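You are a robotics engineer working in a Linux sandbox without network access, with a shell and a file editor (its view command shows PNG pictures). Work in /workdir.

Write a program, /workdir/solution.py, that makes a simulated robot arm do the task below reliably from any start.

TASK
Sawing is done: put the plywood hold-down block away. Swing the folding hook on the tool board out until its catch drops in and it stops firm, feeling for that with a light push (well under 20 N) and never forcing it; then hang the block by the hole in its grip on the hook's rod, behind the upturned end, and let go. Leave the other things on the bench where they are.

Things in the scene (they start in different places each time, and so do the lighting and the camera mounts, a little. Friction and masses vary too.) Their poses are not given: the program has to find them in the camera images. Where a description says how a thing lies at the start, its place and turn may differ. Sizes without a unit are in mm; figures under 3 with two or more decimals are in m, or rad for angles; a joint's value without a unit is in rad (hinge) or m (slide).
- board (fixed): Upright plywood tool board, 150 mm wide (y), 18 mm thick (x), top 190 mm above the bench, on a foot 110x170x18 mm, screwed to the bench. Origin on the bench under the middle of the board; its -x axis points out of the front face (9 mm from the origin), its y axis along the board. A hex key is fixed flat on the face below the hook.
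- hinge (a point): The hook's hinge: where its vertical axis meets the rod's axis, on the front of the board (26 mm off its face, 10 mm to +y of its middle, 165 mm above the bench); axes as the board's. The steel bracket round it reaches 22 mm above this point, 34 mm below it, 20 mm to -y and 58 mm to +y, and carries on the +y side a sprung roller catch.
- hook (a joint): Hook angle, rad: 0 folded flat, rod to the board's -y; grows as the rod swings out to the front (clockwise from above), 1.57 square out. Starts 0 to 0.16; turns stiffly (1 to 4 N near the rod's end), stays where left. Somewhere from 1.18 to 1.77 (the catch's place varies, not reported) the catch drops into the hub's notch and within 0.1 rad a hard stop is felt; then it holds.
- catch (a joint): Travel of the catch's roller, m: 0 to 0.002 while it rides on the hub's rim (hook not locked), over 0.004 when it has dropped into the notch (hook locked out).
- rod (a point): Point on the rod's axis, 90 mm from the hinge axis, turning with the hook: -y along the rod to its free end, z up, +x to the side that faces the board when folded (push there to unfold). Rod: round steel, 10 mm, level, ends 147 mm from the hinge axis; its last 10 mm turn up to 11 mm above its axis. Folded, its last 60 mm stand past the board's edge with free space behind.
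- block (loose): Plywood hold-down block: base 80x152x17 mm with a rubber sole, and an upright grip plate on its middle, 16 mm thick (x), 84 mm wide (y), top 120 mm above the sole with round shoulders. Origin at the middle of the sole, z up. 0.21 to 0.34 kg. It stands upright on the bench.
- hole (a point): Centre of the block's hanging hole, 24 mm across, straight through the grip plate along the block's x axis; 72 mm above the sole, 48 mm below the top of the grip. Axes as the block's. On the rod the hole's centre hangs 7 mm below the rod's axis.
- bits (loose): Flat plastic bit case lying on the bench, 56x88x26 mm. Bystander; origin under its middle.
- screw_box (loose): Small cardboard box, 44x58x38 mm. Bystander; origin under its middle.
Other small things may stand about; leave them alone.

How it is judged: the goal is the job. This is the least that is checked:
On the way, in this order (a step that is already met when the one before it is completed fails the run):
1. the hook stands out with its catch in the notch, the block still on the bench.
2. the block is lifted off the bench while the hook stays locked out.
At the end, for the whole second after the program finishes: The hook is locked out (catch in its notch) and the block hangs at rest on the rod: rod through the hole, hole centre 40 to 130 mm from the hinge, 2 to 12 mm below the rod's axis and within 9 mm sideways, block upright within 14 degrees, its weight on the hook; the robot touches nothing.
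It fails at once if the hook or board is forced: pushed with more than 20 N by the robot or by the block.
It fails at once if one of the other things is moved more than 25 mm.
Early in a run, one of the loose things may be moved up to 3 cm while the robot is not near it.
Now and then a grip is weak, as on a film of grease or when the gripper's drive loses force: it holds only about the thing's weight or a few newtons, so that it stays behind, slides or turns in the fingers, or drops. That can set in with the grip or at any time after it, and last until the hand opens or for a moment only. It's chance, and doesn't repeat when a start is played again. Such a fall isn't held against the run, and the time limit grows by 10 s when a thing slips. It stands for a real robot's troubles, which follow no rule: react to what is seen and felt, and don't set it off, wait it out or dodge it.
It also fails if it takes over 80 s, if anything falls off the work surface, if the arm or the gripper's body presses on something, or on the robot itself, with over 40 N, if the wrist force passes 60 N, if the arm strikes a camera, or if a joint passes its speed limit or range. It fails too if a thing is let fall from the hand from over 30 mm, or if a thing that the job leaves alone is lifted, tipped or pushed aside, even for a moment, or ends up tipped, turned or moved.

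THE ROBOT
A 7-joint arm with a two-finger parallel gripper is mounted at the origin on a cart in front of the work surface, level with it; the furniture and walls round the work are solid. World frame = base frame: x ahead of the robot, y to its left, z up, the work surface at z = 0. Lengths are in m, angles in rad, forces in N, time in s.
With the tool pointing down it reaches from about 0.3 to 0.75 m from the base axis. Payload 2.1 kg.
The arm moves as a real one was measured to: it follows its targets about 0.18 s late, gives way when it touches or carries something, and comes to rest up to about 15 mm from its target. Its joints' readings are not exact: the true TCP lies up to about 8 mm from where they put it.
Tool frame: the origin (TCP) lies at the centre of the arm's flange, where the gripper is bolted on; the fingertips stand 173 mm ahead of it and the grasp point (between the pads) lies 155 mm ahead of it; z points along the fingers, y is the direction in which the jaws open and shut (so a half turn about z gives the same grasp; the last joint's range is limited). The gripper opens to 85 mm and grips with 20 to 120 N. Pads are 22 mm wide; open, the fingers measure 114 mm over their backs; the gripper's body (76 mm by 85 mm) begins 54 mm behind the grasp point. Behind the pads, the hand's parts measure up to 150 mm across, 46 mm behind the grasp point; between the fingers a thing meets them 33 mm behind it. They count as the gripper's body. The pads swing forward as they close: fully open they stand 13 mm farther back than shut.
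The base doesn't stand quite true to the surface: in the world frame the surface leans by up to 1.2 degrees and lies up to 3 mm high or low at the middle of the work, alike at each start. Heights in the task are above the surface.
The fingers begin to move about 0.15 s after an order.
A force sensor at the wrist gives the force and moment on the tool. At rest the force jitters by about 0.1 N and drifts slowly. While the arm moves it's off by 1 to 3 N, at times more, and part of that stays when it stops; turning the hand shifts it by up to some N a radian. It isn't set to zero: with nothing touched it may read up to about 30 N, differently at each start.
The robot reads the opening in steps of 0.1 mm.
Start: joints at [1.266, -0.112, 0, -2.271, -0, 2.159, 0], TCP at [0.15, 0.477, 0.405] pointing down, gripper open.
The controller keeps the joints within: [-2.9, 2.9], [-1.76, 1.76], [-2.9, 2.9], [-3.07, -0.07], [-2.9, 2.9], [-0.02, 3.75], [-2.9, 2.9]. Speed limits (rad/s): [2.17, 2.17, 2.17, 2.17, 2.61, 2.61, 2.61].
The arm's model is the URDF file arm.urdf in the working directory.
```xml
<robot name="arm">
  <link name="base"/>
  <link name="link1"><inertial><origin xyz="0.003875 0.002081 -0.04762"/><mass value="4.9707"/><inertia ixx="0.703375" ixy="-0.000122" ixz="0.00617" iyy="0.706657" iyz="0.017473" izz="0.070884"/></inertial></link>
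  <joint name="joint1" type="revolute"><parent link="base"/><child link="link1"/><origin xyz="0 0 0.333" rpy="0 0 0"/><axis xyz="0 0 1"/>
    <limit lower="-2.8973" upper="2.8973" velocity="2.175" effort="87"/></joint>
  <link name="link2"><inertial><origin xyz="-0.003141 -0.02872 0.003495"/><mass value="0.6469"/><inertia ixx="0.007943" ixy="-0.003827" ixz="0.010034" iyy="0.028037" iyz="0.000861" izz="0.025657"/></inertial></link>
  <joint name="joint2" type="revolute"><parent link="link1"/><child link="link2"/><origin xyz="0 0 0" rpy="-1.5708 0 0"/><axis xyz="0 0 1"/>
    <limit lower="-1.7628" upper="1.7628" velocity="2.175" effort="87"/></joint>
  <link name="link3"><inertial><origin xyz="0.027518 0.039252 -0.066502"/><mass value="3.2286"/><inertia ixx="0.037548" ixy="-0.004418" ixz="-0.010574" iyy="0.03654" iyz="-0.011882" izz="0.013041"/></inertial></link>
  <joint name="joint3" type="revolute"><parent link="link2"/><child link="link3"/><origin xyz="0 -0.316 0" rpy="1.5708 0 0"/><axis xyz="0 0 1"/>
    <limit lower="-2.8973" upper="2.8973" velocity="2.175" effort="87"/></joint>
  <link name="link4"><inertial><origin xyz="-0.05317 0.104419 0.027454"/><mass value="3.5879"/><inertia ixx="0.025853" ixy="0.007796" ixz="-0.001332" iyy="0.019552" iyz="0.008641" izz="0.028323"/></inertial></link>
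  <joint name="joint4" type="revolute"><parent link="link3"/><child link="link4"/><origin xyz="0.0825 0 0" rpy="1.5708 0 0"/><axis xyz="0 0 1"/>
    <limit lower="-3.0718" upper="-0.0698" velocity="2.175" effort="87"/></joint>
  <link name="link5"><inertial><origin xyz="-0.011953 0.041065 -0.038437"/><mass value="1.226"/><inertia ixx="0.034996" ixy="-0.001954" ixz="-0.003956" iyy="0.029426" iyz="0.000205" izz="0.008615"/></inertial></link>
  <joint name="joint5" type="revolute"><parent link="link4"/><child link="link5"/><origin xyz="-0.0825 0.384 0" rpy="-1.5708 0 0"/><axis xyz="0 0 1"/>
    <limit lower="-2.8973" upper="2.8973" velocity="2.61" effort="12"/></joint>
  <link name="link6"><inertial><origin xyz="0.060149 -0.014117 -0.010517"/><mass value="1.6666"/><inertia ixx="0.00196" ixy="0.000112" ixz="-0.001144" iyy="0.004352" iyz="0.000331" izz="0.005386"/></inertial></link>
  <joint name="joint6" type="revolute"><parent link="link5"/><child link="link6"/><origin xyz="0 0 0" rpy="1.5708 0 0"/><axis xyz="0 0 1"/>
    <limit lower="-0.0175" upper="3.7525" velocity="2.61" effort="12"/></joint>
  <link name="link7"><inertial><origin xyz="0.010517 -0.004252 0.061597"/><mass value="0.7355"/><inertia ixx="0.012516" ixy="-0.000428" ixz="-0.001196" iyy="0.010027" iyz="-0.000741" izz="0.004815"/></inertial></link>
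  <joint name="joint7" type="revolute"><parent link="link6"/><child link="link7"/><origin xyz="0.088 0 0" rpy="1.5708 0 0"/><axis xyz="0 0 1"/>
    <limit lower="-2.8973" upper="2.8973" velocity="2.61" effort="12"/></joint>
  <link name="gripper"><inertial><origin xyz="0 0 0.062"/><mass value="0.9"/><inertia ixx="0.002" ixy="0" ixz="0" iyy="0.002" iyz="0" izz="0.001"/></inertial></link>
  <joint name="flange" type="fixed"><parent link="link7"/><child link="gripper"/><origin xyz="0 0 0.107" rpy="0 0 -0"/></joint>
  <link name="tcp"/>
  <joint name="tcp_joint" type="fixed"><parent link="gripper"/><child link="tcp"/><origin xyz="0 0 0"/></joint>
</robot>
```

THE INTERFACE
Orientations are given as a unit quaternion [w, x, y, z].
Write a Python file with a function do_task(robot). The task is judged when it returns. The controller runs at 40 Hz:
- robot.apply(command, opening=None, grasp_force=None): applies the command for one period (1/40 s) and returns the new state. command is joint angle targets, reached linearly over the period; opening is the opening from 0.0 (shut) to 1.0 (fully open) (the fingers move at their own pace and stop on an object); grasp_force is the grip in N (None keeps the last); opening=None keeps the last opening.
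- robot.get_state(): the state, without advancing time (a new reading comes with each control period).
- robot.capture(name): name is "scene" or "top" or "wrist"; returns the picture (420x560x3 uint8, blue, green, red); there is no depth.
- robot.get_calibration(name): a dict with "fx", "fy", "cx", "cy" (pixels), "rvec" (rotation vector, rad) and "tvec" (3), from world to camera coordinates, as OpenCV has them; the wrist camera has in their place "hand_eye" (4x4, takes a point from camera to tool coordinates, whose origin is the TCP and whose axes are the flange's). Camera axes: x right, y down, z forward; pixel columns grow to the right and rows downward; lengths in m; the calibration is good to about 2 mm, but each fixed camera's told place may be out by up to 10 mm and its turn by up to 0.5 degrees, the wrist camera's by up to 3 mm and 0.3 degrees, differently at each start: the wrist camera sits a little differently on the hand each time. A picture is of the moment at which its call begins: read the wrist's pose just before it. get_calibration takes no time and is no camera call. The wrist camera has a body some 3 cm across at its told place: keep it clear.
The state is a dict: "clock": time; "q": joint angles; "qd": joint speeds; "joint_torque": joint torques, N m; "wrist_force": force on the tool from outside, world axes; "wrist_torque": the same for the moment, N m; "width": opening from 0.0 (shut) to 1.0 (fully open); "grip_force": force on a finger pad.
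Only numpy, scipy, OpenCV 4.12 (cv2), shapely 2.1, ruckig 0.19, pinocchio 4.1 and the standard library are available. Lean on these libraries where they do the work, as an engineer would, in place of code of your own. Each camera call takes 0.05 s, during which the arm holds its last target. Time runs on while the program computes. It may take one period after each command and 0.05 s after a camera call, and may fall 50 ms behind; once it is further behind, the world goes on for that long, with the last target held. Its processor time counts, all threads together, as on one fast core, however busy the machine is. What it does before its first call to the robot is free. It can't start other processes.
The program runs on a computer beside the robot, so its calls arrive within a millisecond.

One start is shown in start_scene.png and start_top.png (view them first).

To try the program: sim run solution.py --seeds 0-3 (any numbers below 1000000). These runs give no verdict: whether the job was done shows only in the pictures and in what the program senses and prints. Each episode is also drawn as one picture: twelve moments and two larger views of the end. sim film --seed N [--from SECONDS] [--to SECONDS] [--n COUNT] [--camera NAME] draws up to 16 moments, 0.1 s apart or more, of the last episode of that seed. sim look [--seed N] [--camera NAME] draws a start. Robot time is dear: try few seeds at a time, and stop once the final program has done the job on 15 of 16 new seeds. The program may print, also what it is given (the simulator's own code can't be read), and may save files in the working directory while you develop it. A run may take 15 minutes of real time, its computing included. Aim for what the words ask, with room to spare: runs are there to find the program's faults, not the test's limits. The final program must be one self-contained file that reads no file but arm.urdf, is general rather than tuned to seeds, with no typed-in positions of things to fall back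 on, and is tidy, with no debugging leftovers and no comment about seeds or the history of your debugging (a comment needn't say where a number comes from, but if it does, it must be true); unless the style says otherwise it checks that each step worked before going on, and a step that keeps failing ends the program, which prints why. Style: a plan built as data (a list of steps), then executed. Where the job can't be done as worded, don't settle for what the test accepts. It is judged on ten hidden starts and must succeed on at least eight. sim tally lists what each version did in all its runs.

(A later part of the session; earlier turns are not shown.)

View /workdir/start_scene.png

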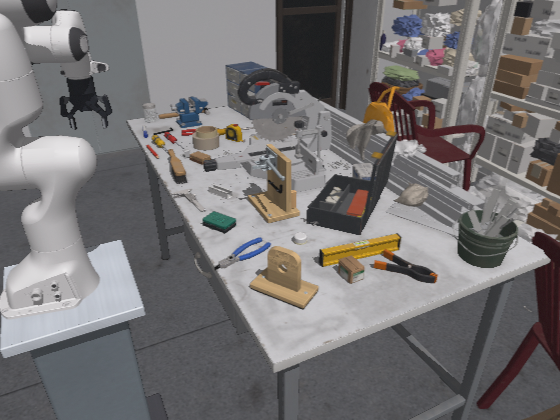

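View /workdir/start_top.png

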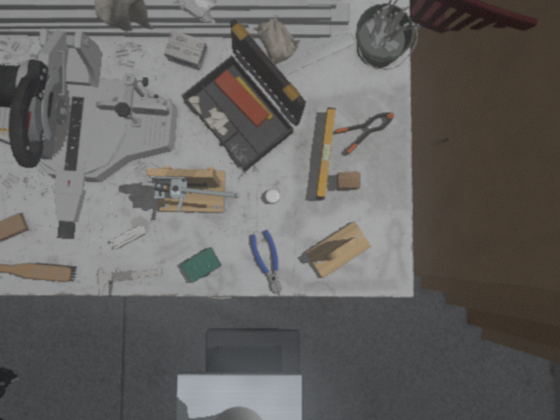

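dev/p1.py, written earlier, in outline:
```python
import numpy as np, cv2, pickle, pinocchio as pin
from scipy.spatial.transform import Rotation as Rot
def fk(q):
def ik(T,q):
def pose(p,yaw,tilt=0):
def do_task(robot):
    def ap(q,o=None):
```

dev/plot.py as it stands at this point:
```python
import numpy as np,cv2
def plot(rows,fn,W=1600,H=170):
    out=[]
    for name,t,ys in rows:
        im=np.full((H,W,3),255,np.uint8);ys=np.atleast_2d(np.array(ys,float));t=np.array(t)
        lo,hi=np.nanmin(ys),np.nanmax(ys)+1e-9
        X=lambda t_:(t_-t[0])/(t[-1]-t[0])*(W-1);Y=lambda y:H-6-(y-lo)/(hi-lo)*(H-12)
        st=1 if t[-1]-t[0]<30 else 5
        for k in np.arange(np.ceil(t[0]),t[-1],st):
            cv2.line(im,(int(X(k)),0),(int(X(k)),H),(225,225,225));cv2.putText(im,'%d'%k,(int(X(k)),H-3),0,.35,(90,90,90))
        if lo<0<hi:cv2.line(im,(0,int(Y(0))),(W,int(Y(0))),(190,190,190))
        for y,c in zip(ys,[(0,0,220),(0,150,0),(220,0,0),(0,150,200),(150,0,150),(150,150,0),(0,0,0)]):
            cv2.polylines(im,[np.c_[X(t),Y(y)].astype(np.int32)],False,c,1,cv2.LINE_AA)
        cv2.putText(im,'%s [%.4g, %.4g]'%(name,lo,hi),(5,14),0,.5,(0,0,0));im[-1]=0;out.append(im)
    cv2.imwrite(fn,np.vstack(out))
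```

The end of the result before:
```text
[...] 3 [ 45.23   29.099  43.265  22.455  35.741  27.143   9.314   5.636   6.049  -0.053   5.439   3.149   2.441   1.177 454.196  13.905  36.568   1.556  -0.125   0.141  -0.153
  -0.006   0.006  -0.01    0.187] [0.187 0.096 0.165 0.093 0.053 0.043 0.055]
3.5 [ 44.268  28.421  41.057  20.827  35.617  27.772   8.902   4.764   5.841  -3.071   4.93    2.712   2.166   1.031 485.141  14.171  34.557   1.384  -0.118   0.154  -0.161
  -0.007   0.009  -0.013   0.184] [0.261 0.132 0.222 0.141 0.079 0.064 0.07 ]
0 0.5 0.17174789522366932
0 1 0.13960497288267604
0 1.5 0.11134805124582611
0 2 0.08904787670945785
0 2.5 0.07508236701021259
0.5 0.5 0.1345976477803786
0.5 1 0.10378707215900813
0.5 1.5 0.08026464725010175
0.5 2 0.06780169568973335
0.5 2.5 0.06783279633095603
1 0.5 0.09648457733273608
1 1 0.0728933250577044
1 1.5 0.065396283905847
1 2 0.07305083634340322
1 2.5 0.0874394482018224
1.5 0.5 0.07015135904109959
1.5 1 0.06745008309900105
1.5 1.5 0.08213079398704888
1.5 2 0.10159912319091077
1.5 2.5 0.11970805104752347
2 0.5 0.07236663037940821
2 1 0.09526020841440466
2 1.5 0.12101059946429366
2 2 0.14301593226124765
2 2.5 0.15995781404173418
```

```bash
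cd /workdir; cat > dev/armsim.py <<'E'
import numpy as np, pinocchio as pin
class Fake:
    def __init__(s,fr=1.,ks=1.):
        s.M=pin.buildModelFromUrdf('arm.urdf');s.D=s.M.createData();s.F=s.M.getFrameId('tcp')
        s.q=np.array([1.266,-.112,0,-2.271,0,2.159,0]);s.v=np.zeros(7);s.h=[s.q.copy()]*4;s.t=0
        s.fc=np.array([.55,1.25,.45,1.2,.98,.5,.5])*fr;s.bias=np.array([-.1,0,-.05,.2,.03,.04,0]);s.load=np.zeros(3);s.ks=ks;s.log=[]
    def get_state(s):return dict(clock=s.t,q=s.q.copy(),qd=s.v+np.random.randn(7)*.002,wrist_force=s.load.copy(),wrist_torque=np.zeros(3),width=1.,grip_force=0.)
    def apply(s,c,opening=None,grasp_force=None):
        s.h.append(np.array(c));n=10;dt=.025/n
        for i in range(n):
            u=(i+1)/n-2.2+3;k=int(u);a,b=s.h[-5+k],s.h[-4+k];c=a+(b-a)*(u-k)
            J=pin.computeFrameJacobian(s.M,s.D,s.q,s.F,pin.LOCAL_WORLD_ALIGNED)
            K=s.ks*(np.diag([43,30,47,25,36,26,10.])+J.T@np.diag([400]*3+[13]*3)@J);B=np.diag([6.5,6.4,4.2,6.2,3.8,2.8,1.4])+J.T@np.diag([37]*3+[1.7]*3)@J
            Mm=pin.crba(s.M,s.D,s.q);Mm=np.triu(Mm)+np.triu(Mm,1).T+np.eye(7)*.06
            tau=K@(c-s.q)-s.bias+J[:3].T@s.load-(pin.rnea(s.M,s.D,s.q,s.v,np.zeros(7))-pin.computeGeneralizedGravity(s.M,s.D,s.q).copy())*0
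            A=Mm+dt*B;r=Mm@s.v+dt*tau;v=s.v.copy()
            for _ in range(8):
                for j in range(7):
                    x=r[j]-A[j]@v+A[j,j]*v[j];v[j]=np.sign(x)*max(abs(x)-dt*s.fc[j],0)/A[j,j]
            s.v=v;s.q=s.q+v*dt
        s.t+=.025;return s.get_state()
E
cat > dev/ctl.py <<'E'
import sys;sys.path.insert(0,'dev')
from p1 import *;from plot import plot;from armsim import Fake
KQ=np.array([43,30,47,25,36,26,10.]);KX=np.array([400]*3+[13]*3);BQ=np.array([6.5,6.4,4.2,6.2,3.8,2.8,1.4]);BX=np.array([37]*3+[1.7]*3)
FC=np.array([.55,1.25,.45,1.2,.98,.5,.5])
def run(fr,kp,ki,kf,e0,ks=1):
    r=Fake(fr,ks);q=ik(pose((.4,0,.25),1.57),np.array([0,0,0,-2.2,0,2.2,-1.5]));r.q=q.copy();r.h=[q.copy()]*4
    refs=[q]*4;I=np.zeros(7);s=r.get_state();out=[];p=np.array([.4,0,.25]);y=1.57
    def step(qn):
        nonlocal I,s
        refs.append(qn);v=(refs[-1]-refs[-2])*40;a=(refs[-1]-2*refs[-2]+refs[-3])*1600
        e=refs[-4]-s['q']
        J=pin.computeFrameJacobian(M,D,qn,F,pin.LOCAL_WORLD_ALIGNED);K=np.diag(KQ)+J.T*KX@J;B=np.diag(BQ)+J.T*BX@J
        Mm=pin.crba(M,D,qn);Mm=np.triu(Mm)+np.triu(Mm,1).T+np.eye(7)*.06
        I=np.clip(I+ki*K@e/40,-1.5*FC-1,1.5*FC+1)
        tau=B@v+Mm@a+kf*FC*np.tanh(v/.01+e/e0)+I
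        s=r.apply(qn+kp*e+np.linalg.solve(K,tau))
        T=fk(s['q']);Tr=fk(refs[-3]);out.append(((T-Tr)@[0,0,.19,1])[:3]*1000)
    for p1,y1,dur in [((.5,-.3,.2),1.2,1.5),((.5,-.3,.11),1.2,1),((.5,-.3,.15),1.2,.8),((.38,.05,.2),1.57,2),((.381,.052,.198),1.57,.4),((.46,.07,.198),1.57,3),((.46,.07,.19),1.57,.8)]:
        p1=np.array(p1);n=int(dur*40)
        if dur==.8:r.load[2]=-3
        for i in range(1,n+1):
            u=i/n;u=u**3*(10-15*u+6*u*u);q=ik(pose(p+(p1-p)*u,y+(y1-y)*u),q);step(q)
        p,y=p1,y1
        for i in range(30):step(q)
    return np.array(out)
rows=[]
for a in [(1,0,2,.8,1),(1,.5,3,.8,.004),(1,1,4,.8,.002),(1,1,6,.7,.003),(1,1.5,5,.7,.003),(.7,1,4,.8,.002),(1.3,1,4,.8,.002)]:
    o=run(*a);rows.append((str(a),np.arange(len(o))/40,np.clip(o.T,-3,3)));print(a,np.sqrt((o**2).mean(0)),abs(o).max())
plot(rows,'m1.png')
E
python3 dev/ctl.py
```

View /workdir/m1.png

```text
(1, 0, 2, 0.8, 1) [1.16206253 1.01215493 1.13789866] 6.0802176141754085
(1, 0.5, 3, 0.8, 0.004) [0.7855094  0.70776942 1.04015624] 6.804819369039706
(1, 1, 4, 0.8, 0.002) [0.58873247 0.48525399 0.96660556] 6.3189087479431585
(1, 1, 6, 0.7, 0.003) [0.69740009 0.58067563 1.11951397] 4.487854999298089
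(1, 1.5, 5, 0.7, 0.003) [0.63125504 0.57643433 0.89919894] 4.8062942566152556
(0.7, 1, 4, 0.8, 0.002) [0.37789217 0.38056724 0.72644612] 4.759440206341996
(1.3, 1, 4, 0.8, 0.002) [0.91500796 0.68966047 1.24380533] 7.229798963472704
```

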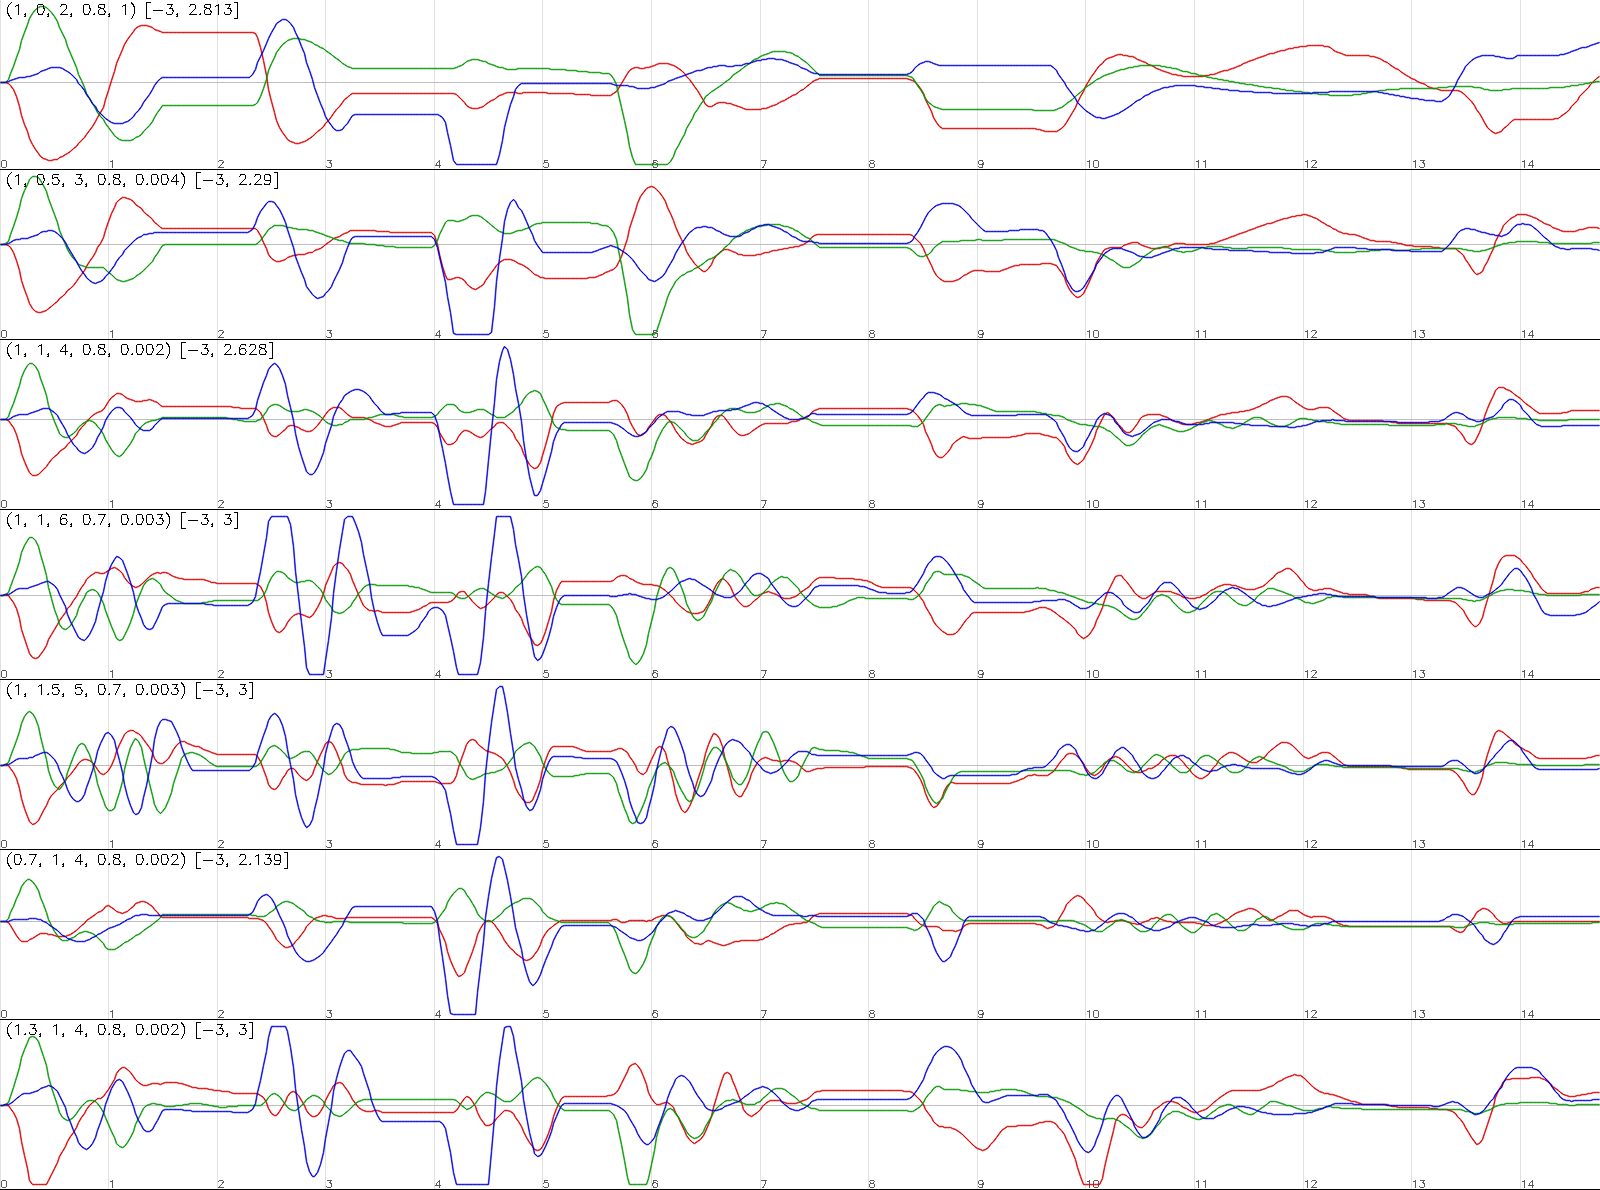

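```bash
cd /workdir; python3 -c "
import pickle,cv2,numpy as np
d=pickle.load(open('data/p1.pkl','rb'));im=[s[1] for s in d['shots']]
z=lambda a,k:cv2.resize(a,None,fx=k,fy=k,interpolation=cv2.INTER_CUBIC)
cv2.imwrite('m1.png',np.vstack([z(im[1][110:330,100:420],4)[:,:1280],z(im[5][0:180,90:517],3)[:,:1280]]))
cv2.imwrite('m2.png',np.vstack([np.hstack([z(im[8][60:260,230:390],4),z(im[11][70:270,205:365],4)]),np.hstack([z(d['fixed']['scene'][235:335,285:365],8),z(d['fixed']['scene'][140:240,245:325],8)])]))"
```

View /workdir/m1.png

View /workdir/m2.png

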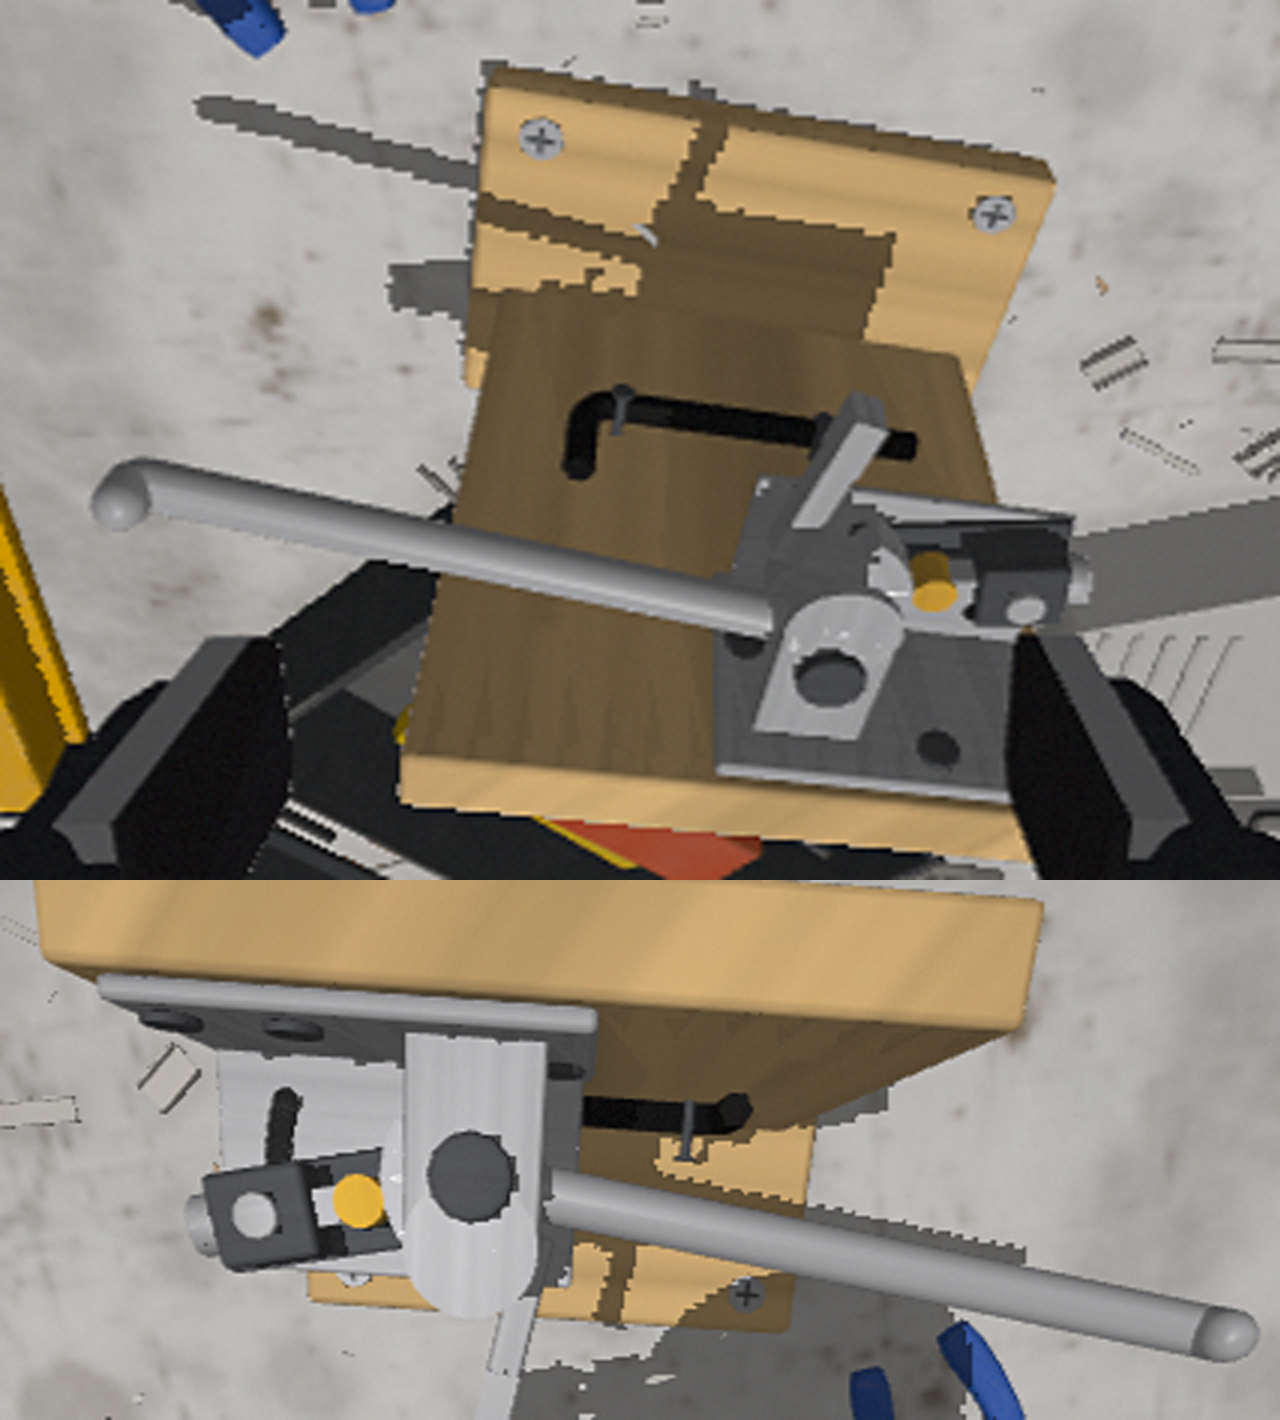

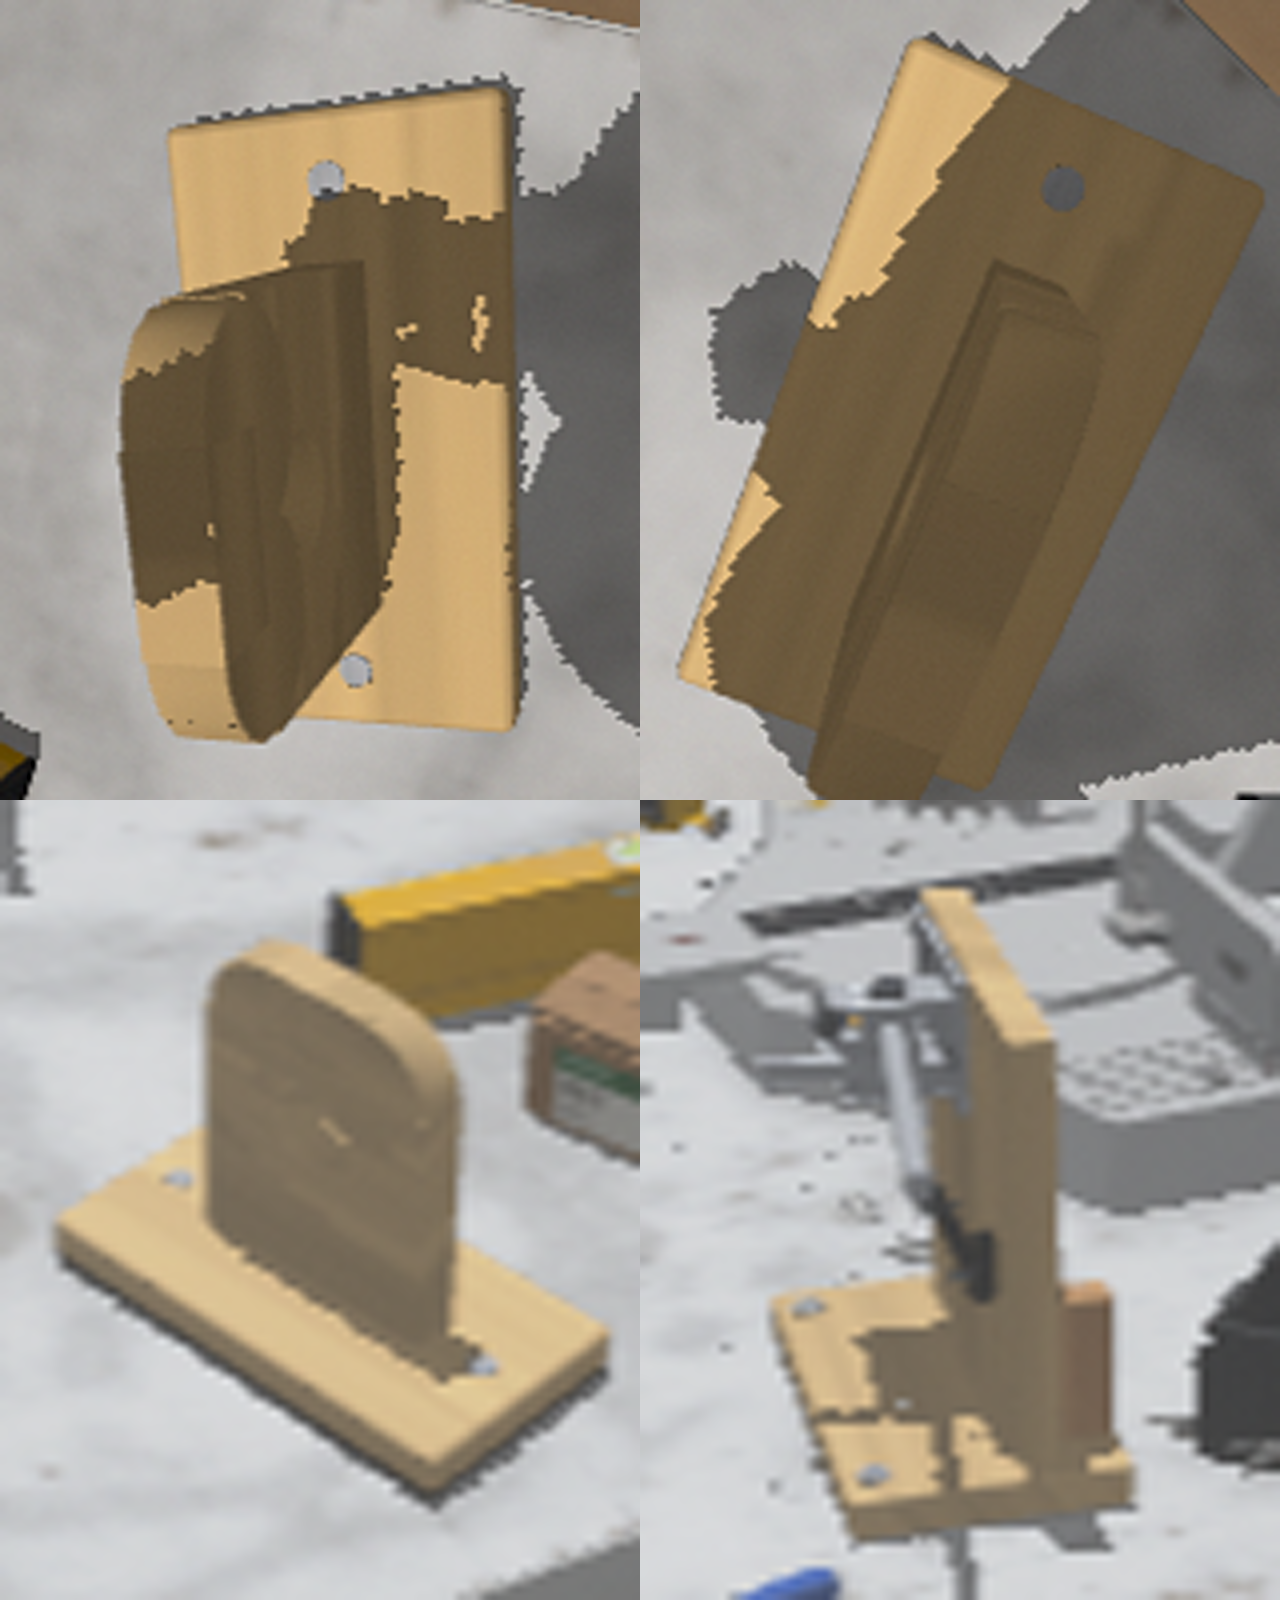

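```bash
cd /workdir; cat > dev/vis.py <<'E'
import itertools
from dataclasses import dataclass
import cv2
import numpy as np
from scipy.spatial.transform import Rotation

def transform(xyz=(0, 0, 0), rotvec=(0, 0, 0)):
    T = np.eye(4)
    T[:3, :3] = cv2.Rodrigues(np.array(rotvec, float))[0]
    T[:3, 3] = xyz
    return T

def turned(xyz, yaw):
    return transform(xyz, (0, 0, yaw))

def place(T, points):
    return np.asarray(points) @ T[:3, :3].T + T[:3, 3]

def heading(T):
    return np.arctan2(T[1, 0], T[0, 0])

def ball(radius, rings):
    lat, lon = np.meshgrid(np.linspace(-np.pi / 2, np.pi / 2, 2 * rings + 1), np.arange(4 * rings) * np.pi / 2 / rings)
    p = np.c_[(np.cos(lat) * np.cos(lon)).ravel(), (np.cos(lat) * np.sin(lon)).ravel(), np.sin(lat).ravel()]
    return radius * np.unique(p.round(9), axis=0)

def rounded(core, radius, rings=2):
    return (np.asarray(core)[:, None] + ball(radius, rings)).reshape(-1, 3)

def box(x, y, z, r=0.0):
    core = list(itertools.product(*[(lo + r, hi - r) for lo, hi in (x, y, z)]))
    return rounded(core, r) if r else np.array(core)

@dataclass
class Part:
    kind: str
    points: np.ndarray
    on_hook: bool = False

HINGE = np.array([-0.035, 0.010, 0.165])
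def hook_frame(board, angle):
    return board @ turned(HINGE, -angle)

def board_model(fx=-.030, r=.0015, fw=0., tz=.006, ty=.142, by=.132):
    return [Part('wood', box((-.009, .009), (-.075, .075), (.01, .190), r)),
            Part('wood', box((fx-.055-fw, fx+.055+fw), (-.085, .085), (0, .018), r)),
            Part('clutter', box((.009, .028), (-.062, .062), (.018, .075))),
            Part('clutter', box((-.058, -.009), (-.012, .070), (.130, .188))),
            Part('rod', rounded([(0, -.024, 0), (0, -by, 0)], .005, 6), True),
            Part('rod', rounded([(0, -by, 0), (0, -ty, tz)], .005, 6), True)]

def block_model(r=.0015, sole=.003, sh=.030):
    a = np.linspace(0, np.pi / 2, 9)
    rim = [(.042 - sh + sh * np.cos(t), .120 - sh + sh * np.sin(t)) for t in a] + [(.042, .015)]
    plate = np.array([(x, s * y, z) for y, z in rim for s in (-1, 1) for x in (-.008, .008)])
    return [Part('wood', box((-.04, .04), (-.076, .076), (sole, .017), r)), Part('wood', plate)]

class View:
    def __init__(self, image, lens, camera, hidden=None):
        self.image = image
        self.focal = np.array([lens['fx'], lens['fy']])
        self.centre = np.array([lens['cx'], lens['cy']])
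        self.camera = camera
        self.inverse = np.linalg.inv(camera)
        self.hidden = np.zeros(image.shape[:2], np.uint8)
        pixels = image[::4, ::4].reshape(-1, 3).astype(np.float32)
        top, low = pixels.max(1), pixels.min(1)
        white = np.median(pixels[(top - low < .22 * top) & (top > 60)], axis=0)
        self.colour = image.astype(np.float32) * (white.mean() / white)
        b, g, r = cv2.split(self.colour)
        self.warmth = r - b
        chroma = self.warmth / (r + g + b + 1)
        hue = (g - b) / np.maximum(self.warmth, 1)
        self.wood = ((chroma > .07) & (chroma < .34) & (hue > .5) & (hue < 1.1) & (r > 40)).astype(np.float32)

    def project(self, points):
        p = place(self.inverse, points)
        return p[..., :2] / np.maximum(p[..., 2:], .01) * self.focal + self.centre

    def at_height(self, pixel, z):
        ray = self.camera[:3, :3] @ np.r_[(pixel - self.centre) / self.focal, 1]
        return self.camera[:3, 3] + ray * (z - self.camera[2, 3]) / ray[2]

def frames(model, pose, angle):
    hook = hook_frame(pose, angle)
    return [hook if p.on_hook else pose for p in model]

def outlines(view, model, pose, angle):
    out = []
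    for part, T in zip(model, frames(model, pose, angle)):
        uv = view.project(place(T, part.points)).astype(np.float32)
        hull = cv2.convexHull(uv, returnPoints=False).ravel()
        out.append((uv[hull], part.points[hull]))
    return out

def paint(shape, polygons):
    mask = np.zeros(shape, np.uint8)
    for p in polygons:
        cv2.fillConvexPoly(mask, np.round(p * 8).astype(np.int32), 1, shift=3)
    return mask

def sample(image, uv):
    uv = uv.astype(np.float32)
    return cv2.remap(image, uv[..., 0], uv[..., 1], cv2.INTER_LINEAR, borderMode=cv2.BORDER_REPLICATE)

def contour(view, model, pose, angle, kinds, spacing=3.0):
    """Points of the model's outline that should show in the picture."""
    shape = view.wood.shape
    polygons = outlines(view, model, pose, angle)
    rows = []
    for i, (part, (uv, xyz)) in enumerate(zip(model, polygons)):
        if part.kind not in kinds:
            continue
        step = np.roll(uv, -1, 0) - uv
        length = np.linalg.norm(step, axis=1) + 1e-9
        ends = np.cumsum(length)
        s = np.arange(0, ends[-1], spacing)
        k = np.searchsorted(ends, s)
        u = (1 - (ends[k] - s) / length[k])[:, None]
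        local = xyz[k] + u * (np.roll(xyz, -1, 0) - xyz)[k]
        normal = np.c_[step[k, 1], -step[k, 0]] / length[k, None]
        pixel = view.project(place(frames(model, pose, angle)[i], local))
        covers = [p[0] for j, p in enumerate(polygons) if j != i and (part.kind == 'wood' or model[j].kind != 'wood')]
        blocked = paint(shape, covers) | view.hidden
        blocked[:4] = blocked[-4:] = blocked[:, :4] = blocked[:, -4:] = 1
        probes = pixel[:, None] + normal[:, None] * np.array([1.5, 4.0])[:, None]
        free = sample(blocked, probes).max(1) == 0
        rows.append((np.full(free.sum(), i), local[free], pixel[free], normal[free]))
    return [np.concatenate(c) for c in zip(*rows)]

def edge_offsets(view, pixel, normal, is_wood, reach):
    t = np.arange(-reach - 2.5, reach + 2.51, .5)
    line = pixel[:, None] + normal[:, None] * t[:, None]
    warmth, wood, colour = (sample(a, line) for a in (view.warmth, view.wood, view.colour))
    n = len(t) - 8
    cut = lambda a, k: a[:, 4 + k:4 + k + n]
    wood_step = (cut(warmth, -1) - cut(warmth, 1)) * (cut(wood, -4) > .5) * (cut(wood, 4) < .5)
    steel_step = np.abs(cut(colour, -1) - cut(colour, 1)).mean(2)
    strength = np.where(is_wood[:, None], wood_step, steel_step)
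    t = t[4:-4]
    k = (np.sqrt(np.maximum(strength, 0)) * np.exp(-.5 * (t / reach) ** 2)).argmax(1)
    near = np.abs(t - t[k, None]) < 1.1
    slope = np.where(is_wood[:, None], np.maximum(cut(warmth, -1) - cut(warmth, 1), 0), steel_step) ** 2 * near
    offset = (slope * t).sum(1) / (slope.sum(1) + 1e-9)
    return offset, strength[np.arange(len(k)), k] > 8

def fit(views, model, pose, angle, spread, kinds=('wood',), reaches=(10, 6, 4, 3, 2, 2)):
    start, angle0, x = pose, angle, np.zeros(7)
    spread = np.asarray(spread, float)
    state = lambda x: (start @ transform(x[:3], x[3:6]), angle0 + x[6])
    on_hook = np.array([p.on_hook for p in model])
    is_wood = np.array([p.kind == 'wood' for p in model])
    for reach in reaches:
        J, r, ok, wd = [], [], [], []
        for view in views:
            part, local, pixel, normal = contour(view, model, *state(x), kinds)
            if not len(part): continue
            offset, found = edge_offsets(view, pixel, normal, is_wood[part], reach)
            columns = []
            for dx in np.eye(7) * 1e-5:
                p, a = state(x + dx)
                moved = np.where(on_hook[part, None], place(hook_frame(p, a), local), place(p, local))
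                columns.append(((view.project(moved) - pixel) * normal).sum(1) / 1e-5)
            J.append(np.array(columns).T); r.append(offset); ok.append(found); wd.append(is_wood[part])
        J, r, ok, wd = np.vstack(J), np.concatenate(r), np.concatenate(ok), np.concatenate(wd)
        dx = np.zeros(7)
        for _ in range(4):
            w = ok / (1 + ((r - J @ dx) / (.25 * reach)) ** 2) / 2.0 ** 2
            H = J.T * w @ J + np.diag(spread ** -2)
            dx = np.linalg.solve(H, J.T * w @ r - x / spread ** 2)
        x = x + dx
    res = r - J @ dx
    good = ok & (np.abs(res) < 1)
    return (*state(x), dict(wood=good[wd].mean() if wd.any() else 0, rod=good[~wd].mean() if (~wd).any() else 0, mean=res[good].mean(), rms=res[good].std(), sd=np.sqrt(np.diag(np.linalg.inv(H)))))

def match(view, model, pose, radius):
    """Slide the model's wooden silhouette over the picture."""
    polygons = [p[0] for p in outlines(view, model, pose, 0)]
    anchor = place(pose, (0, 0, .03))
    scale = view.focal[0] / place(view.inverse, anchor)[2]
    ring, shift = max(2, int(.012 * scale)), int(radius * scale)
    corners = np.vstack(polygons)
    low = np.floor(corners.min(0)).astype(int) - ring
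    size = np.ceil(corners.max(0)).astype(int) + ring - low
    inside, other = (paint(size[::-1], [p - low for p, part in zip(polygons, model) if (part.kind == 'wood') == w]) for w in (True, False))
    around = (cv2.dilate(inside, np.ones((2 * ring + 1,) * 2, np.uint8)) > inside) & (other == 0)
    inside = inside > other
    template = (inside / inside.sum() - around / around.sum()).astype(np.float32)
    window = cv2.warpAffine(view.wood, np.float32([[1, 0, shift - low[0]], [0, 1, shift - low[1]]]), tuple(int(v) for v in size + 2 * shift), flags=cv2.INTER_NEAREST)
    _, score, _, best = cv2.minMaxLoc(cv2.matchTemplate(window, template, cv2.TM_CCORR))
    moved = view.at_height(view.project(anchor) + best - shift, anchor[2]) - anchor
    return score, transform(moved) @ pose

def search(view, model, poses, radius):
    return max((match(view, model, p, radius) for p in poses), key=lambda m: m[0])

def draw(view, model, pose, angle, kinds=('wood','rod'), k=2):
    im = cv2.resize(view.image, None, fx=k, fy=k, interpolation=cv2.INTER_CUBIC)
    part, local, pixel, normal = contour(view, model, pose, angle, kinds)
    if len(part):
      off, found = edge_offsets(view, pixel, normal, np.array([p.kind == 'wood' for p in model])[part], 2)
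      for p, o, f in zip(pixel, off, found):
        cv2.circle(im, tuple(np.round(((p + .5) * k - .5)*8).astype(int)), 8, (0, 255, 0) if f and abs(o) < 1 else (0, 0, 255), -1, shift=3)
    return im
def fixed_view(image,c):
    return View(image,c,np.linalg.inv(transform(c['tvec'],c['rvec'])))
E
cat > dev/t1.py <<'E'
import sys,time;sys.path.insert(0,'dev')
from p1 import fk;import pickle;from vis import *
np.set_printoptions(precision=2,suppress=True,linewidth=170)
d=pickle.load(open('data/p1.pkl','rb'));cal=d['cal']
top=fixed_view(d['fixed']['top'],cal['top'])
B,K=board_model(),block_model()
t=time.time()
anch=[(x,y,0) for x in(.4,.6) for y in np.arange(-.5,.51,.2)]
sb,pb=search(top,B,[turned(a,y) for a in anch for y in np.arange(-.6,.61,.15)],.11)
sk,pk=search(top,K,[turned(a,y) for a in anch for y in np.arange(-1.5,1.51,.2)],.11)
print(time.time()-t,sb,pb[:3,3]*1e3,heading(pb),sk,pk[:3,3]*1e3,heading(pk))
V=[View(im,cal['wrist'],fk(s['q'])@cal['wrist']['hand_eye']) for s,im in d['shots']]
for v in V:v.hidden[265:]=1
def show(p):return np.r_[p[:3,3]*1e3,np.degrees(Rotation.from_matrix(p[:3,:3]).as_euler('xyz'))]
ims=[];res={}
for i,v in enumerate(V[:13]):
    m,p=(B,pb) if i<7 else (K,pk)
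    t=time.time();s,p=search(v,m,[p@turned((0,0,0),y) for y in np.arange(-.2,.21,.05)],.04)
    p,a,q=fit([v],m,p,0.1,[.02,.02,.01,.02,.02,.1,.1]);print(i,round(s,2),show(p),q,time.time()-t)
    ims.append(draw(v,m,p,a)[:600,100:1100]);res[i]=p
pickle.dump(res,open('data/res.pkl','wb'))
cv2.imwrite('m1.png',np.vstack([np.hstack([ims[0],ims[1]]),np.hstack([ims[3],ims[4]]),np.hstack([ims[8],ims[11]])]))
E
python3 dev/t1.py
```

View /workdir/m1.png

```text
0.6316962242126465 0.7301241159439087 [631.05  61.58   0.  ] -0.2999999999999999 0.9257111549377441 [ 530.52 -332.46    0.  ] 0.2999999999999996
0 0.87 [639.32  61.91   1.54  -0.02   0.   -10.53] {'wood': np.float64(0.9310344827586207), 'rod': 0, 'mean': np.float64(0.005614705049099259), 'rms': np.float64(0.1339986733148162), 'sd': array([0.  , 0.  , 0.  , 0.02, 0.02, 0.01, 0.1 ])} 0.09909224510192871
1 0.87 [639.16  63.     3.     0.07  -0.04 -10.3 ] {'wood': np.float64(0.8861788617886179), 'rod': 0, 'mean': np.float64(0.004306811742052522), 'rms': np.float64(0.17389091137679458), 'sd': array([0.  , 0.  , 0.  , 0.01, 0.02, 0.01, 0.1 ])} 0.12710833549499512
2 0.51 [632.89  65.58  -0.2   -0.01  -0.02 -10.43] {'wood': np.float64(0.7619047619047619), 'rod': 0, 'mean': np.float64(-0.00366757501751735), 'rms': np.float64(0.14986552465153138), 'sd': array([0.  , 0.  , 0.  , 0.02, 0.02, 0.01, 0.1 ])} 0.12215924263000488
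3 0.73 [633.3   62.98   3.89   0.23  -3.   -10.45] {'wood': np.float64(0.9262295081967213), 'rod': 0, 'mean': np.float64(-0.15606578889538758), 'rms': np.float64(0.33451913158055563), 'sd': array([0. , 0. , 0. , 0. , 0. , 0. , 0.1])} 0.13621187210083008
4 0.8 [621.52  64.45   2.9   -0.18  -0.18 -10.5 ] {'wood': np.float64(0.7798165137614679), 'rod': 0, 'mean': np.float64(-0.01873058379497463), 'rms': np.float64(0.15889758355369424), 'sd': array([0.  , 0.  , 0.  , 0.02, 0.02, 0.01, 0.1 ])} 0.16301822662353516
5 0.72 [618.78  67.49   3.98   0.43  -0.07 -10.32] {'wood': np.float64(0.1712707182320442), 'rod': 0, 'mean': np.float64(0.0021965352103048294), 'rms': np.float64(0.15693210728550525), 'sd': array([0.  , 0.  , 0.  , 0.01, 0.02, 0.02, 0.1 ])} 0.17309832572937012
6 0.22 [634.33  66.08   2.84  -0.01   0.03 -10.52] {'wood': np.float64(0.908256880733945), 'rod': 0, 'mean': np.float64(0.004994083031253559), 'rms': np.float64(0.25979158874812847), 'sd': array([0.  , 0.  , 0.  , 0.02, 0.02, 0.01, 0.1 ])} 0.24819517135620117
7 0.95 [ 530.98 -353.9    -0.09    0.03    0.     20.21] {'wood': np.float64(1.0), 'rod': 0, 'mean': np.float64(-0.018231837694561492), 'rms': np.float64(0.1533903589650688), 'sd': array([0.  , 0.  , 0.  , 0.02, 0.02, 0.01, 0.1 ])} 0.08290433883666992
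8 0.89 [ 532.14 -352.86   -0.62   -0.17    0.49   20.13] {'wood': np.float64(0.9135802469135802), 'rod': 0, 'mean': np.float64(0.009068989631492662), 'rms': np.float64(0.25364350561291105), 'sd': array([0.  , 0.  , 0.  , 0.01, 0.  , 0.01, 0.1 ])} 0.09523892402648926
9 0.95 [ 531.14 -353.49    0.23   -0.16   -0.03   20.24] {'wood': np.float64(0.9119496855345912), 'rod': 0, 'mean': np.float64(-0.02153546321178681), 'rms': np.float64(0.16741242499192763), 'sd': array([0.  , 0.  , 0.  , 0.02, 0.02, 0.  , 0.1 ])} 0.09605288505554199
10 0.96 [ 531.2  -353.49    0.2    -0.17   -0.02   20.24] {'wood': np.float64(0.9119496855345912), 'rod': 0, 'mean': np.float64(-0.020528641163660145), 'rms': np.float64(0.15617367695096773), 'sd': array([0.  , 0.  , 0.  , 0.02, 0.02, 0.  , 0.1 ])} 0.09638214111328125
11 0.93 [ 531.19 -353.07    0.41    0.04    0.13   20.26] {'wood': np.float64(1.0), 'rod': 0, 'mean': np.float64(-0.023639328829864758), 'rms': np.float64(0.17728252685791068), 'sd': array([0.  , 0.  , 0.  , 0.01, 0.01, 0.  , 0.1 ])} 0.10816836357116699
12 0.95 [ 531.15 -353.6     0.31   -0.12   -0.01   20.25] {'wood': np.float64(0.9415584415584416), 'rod': 0, 'mean': np.float64(-0.01943934009484792), 'rms': np.float64(0.167310946962534), 'sd': array([0.  , 0.  , 0.  , 0.02, 0.02, 0.  , 0.1 ])} 0.09297347068786621
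```

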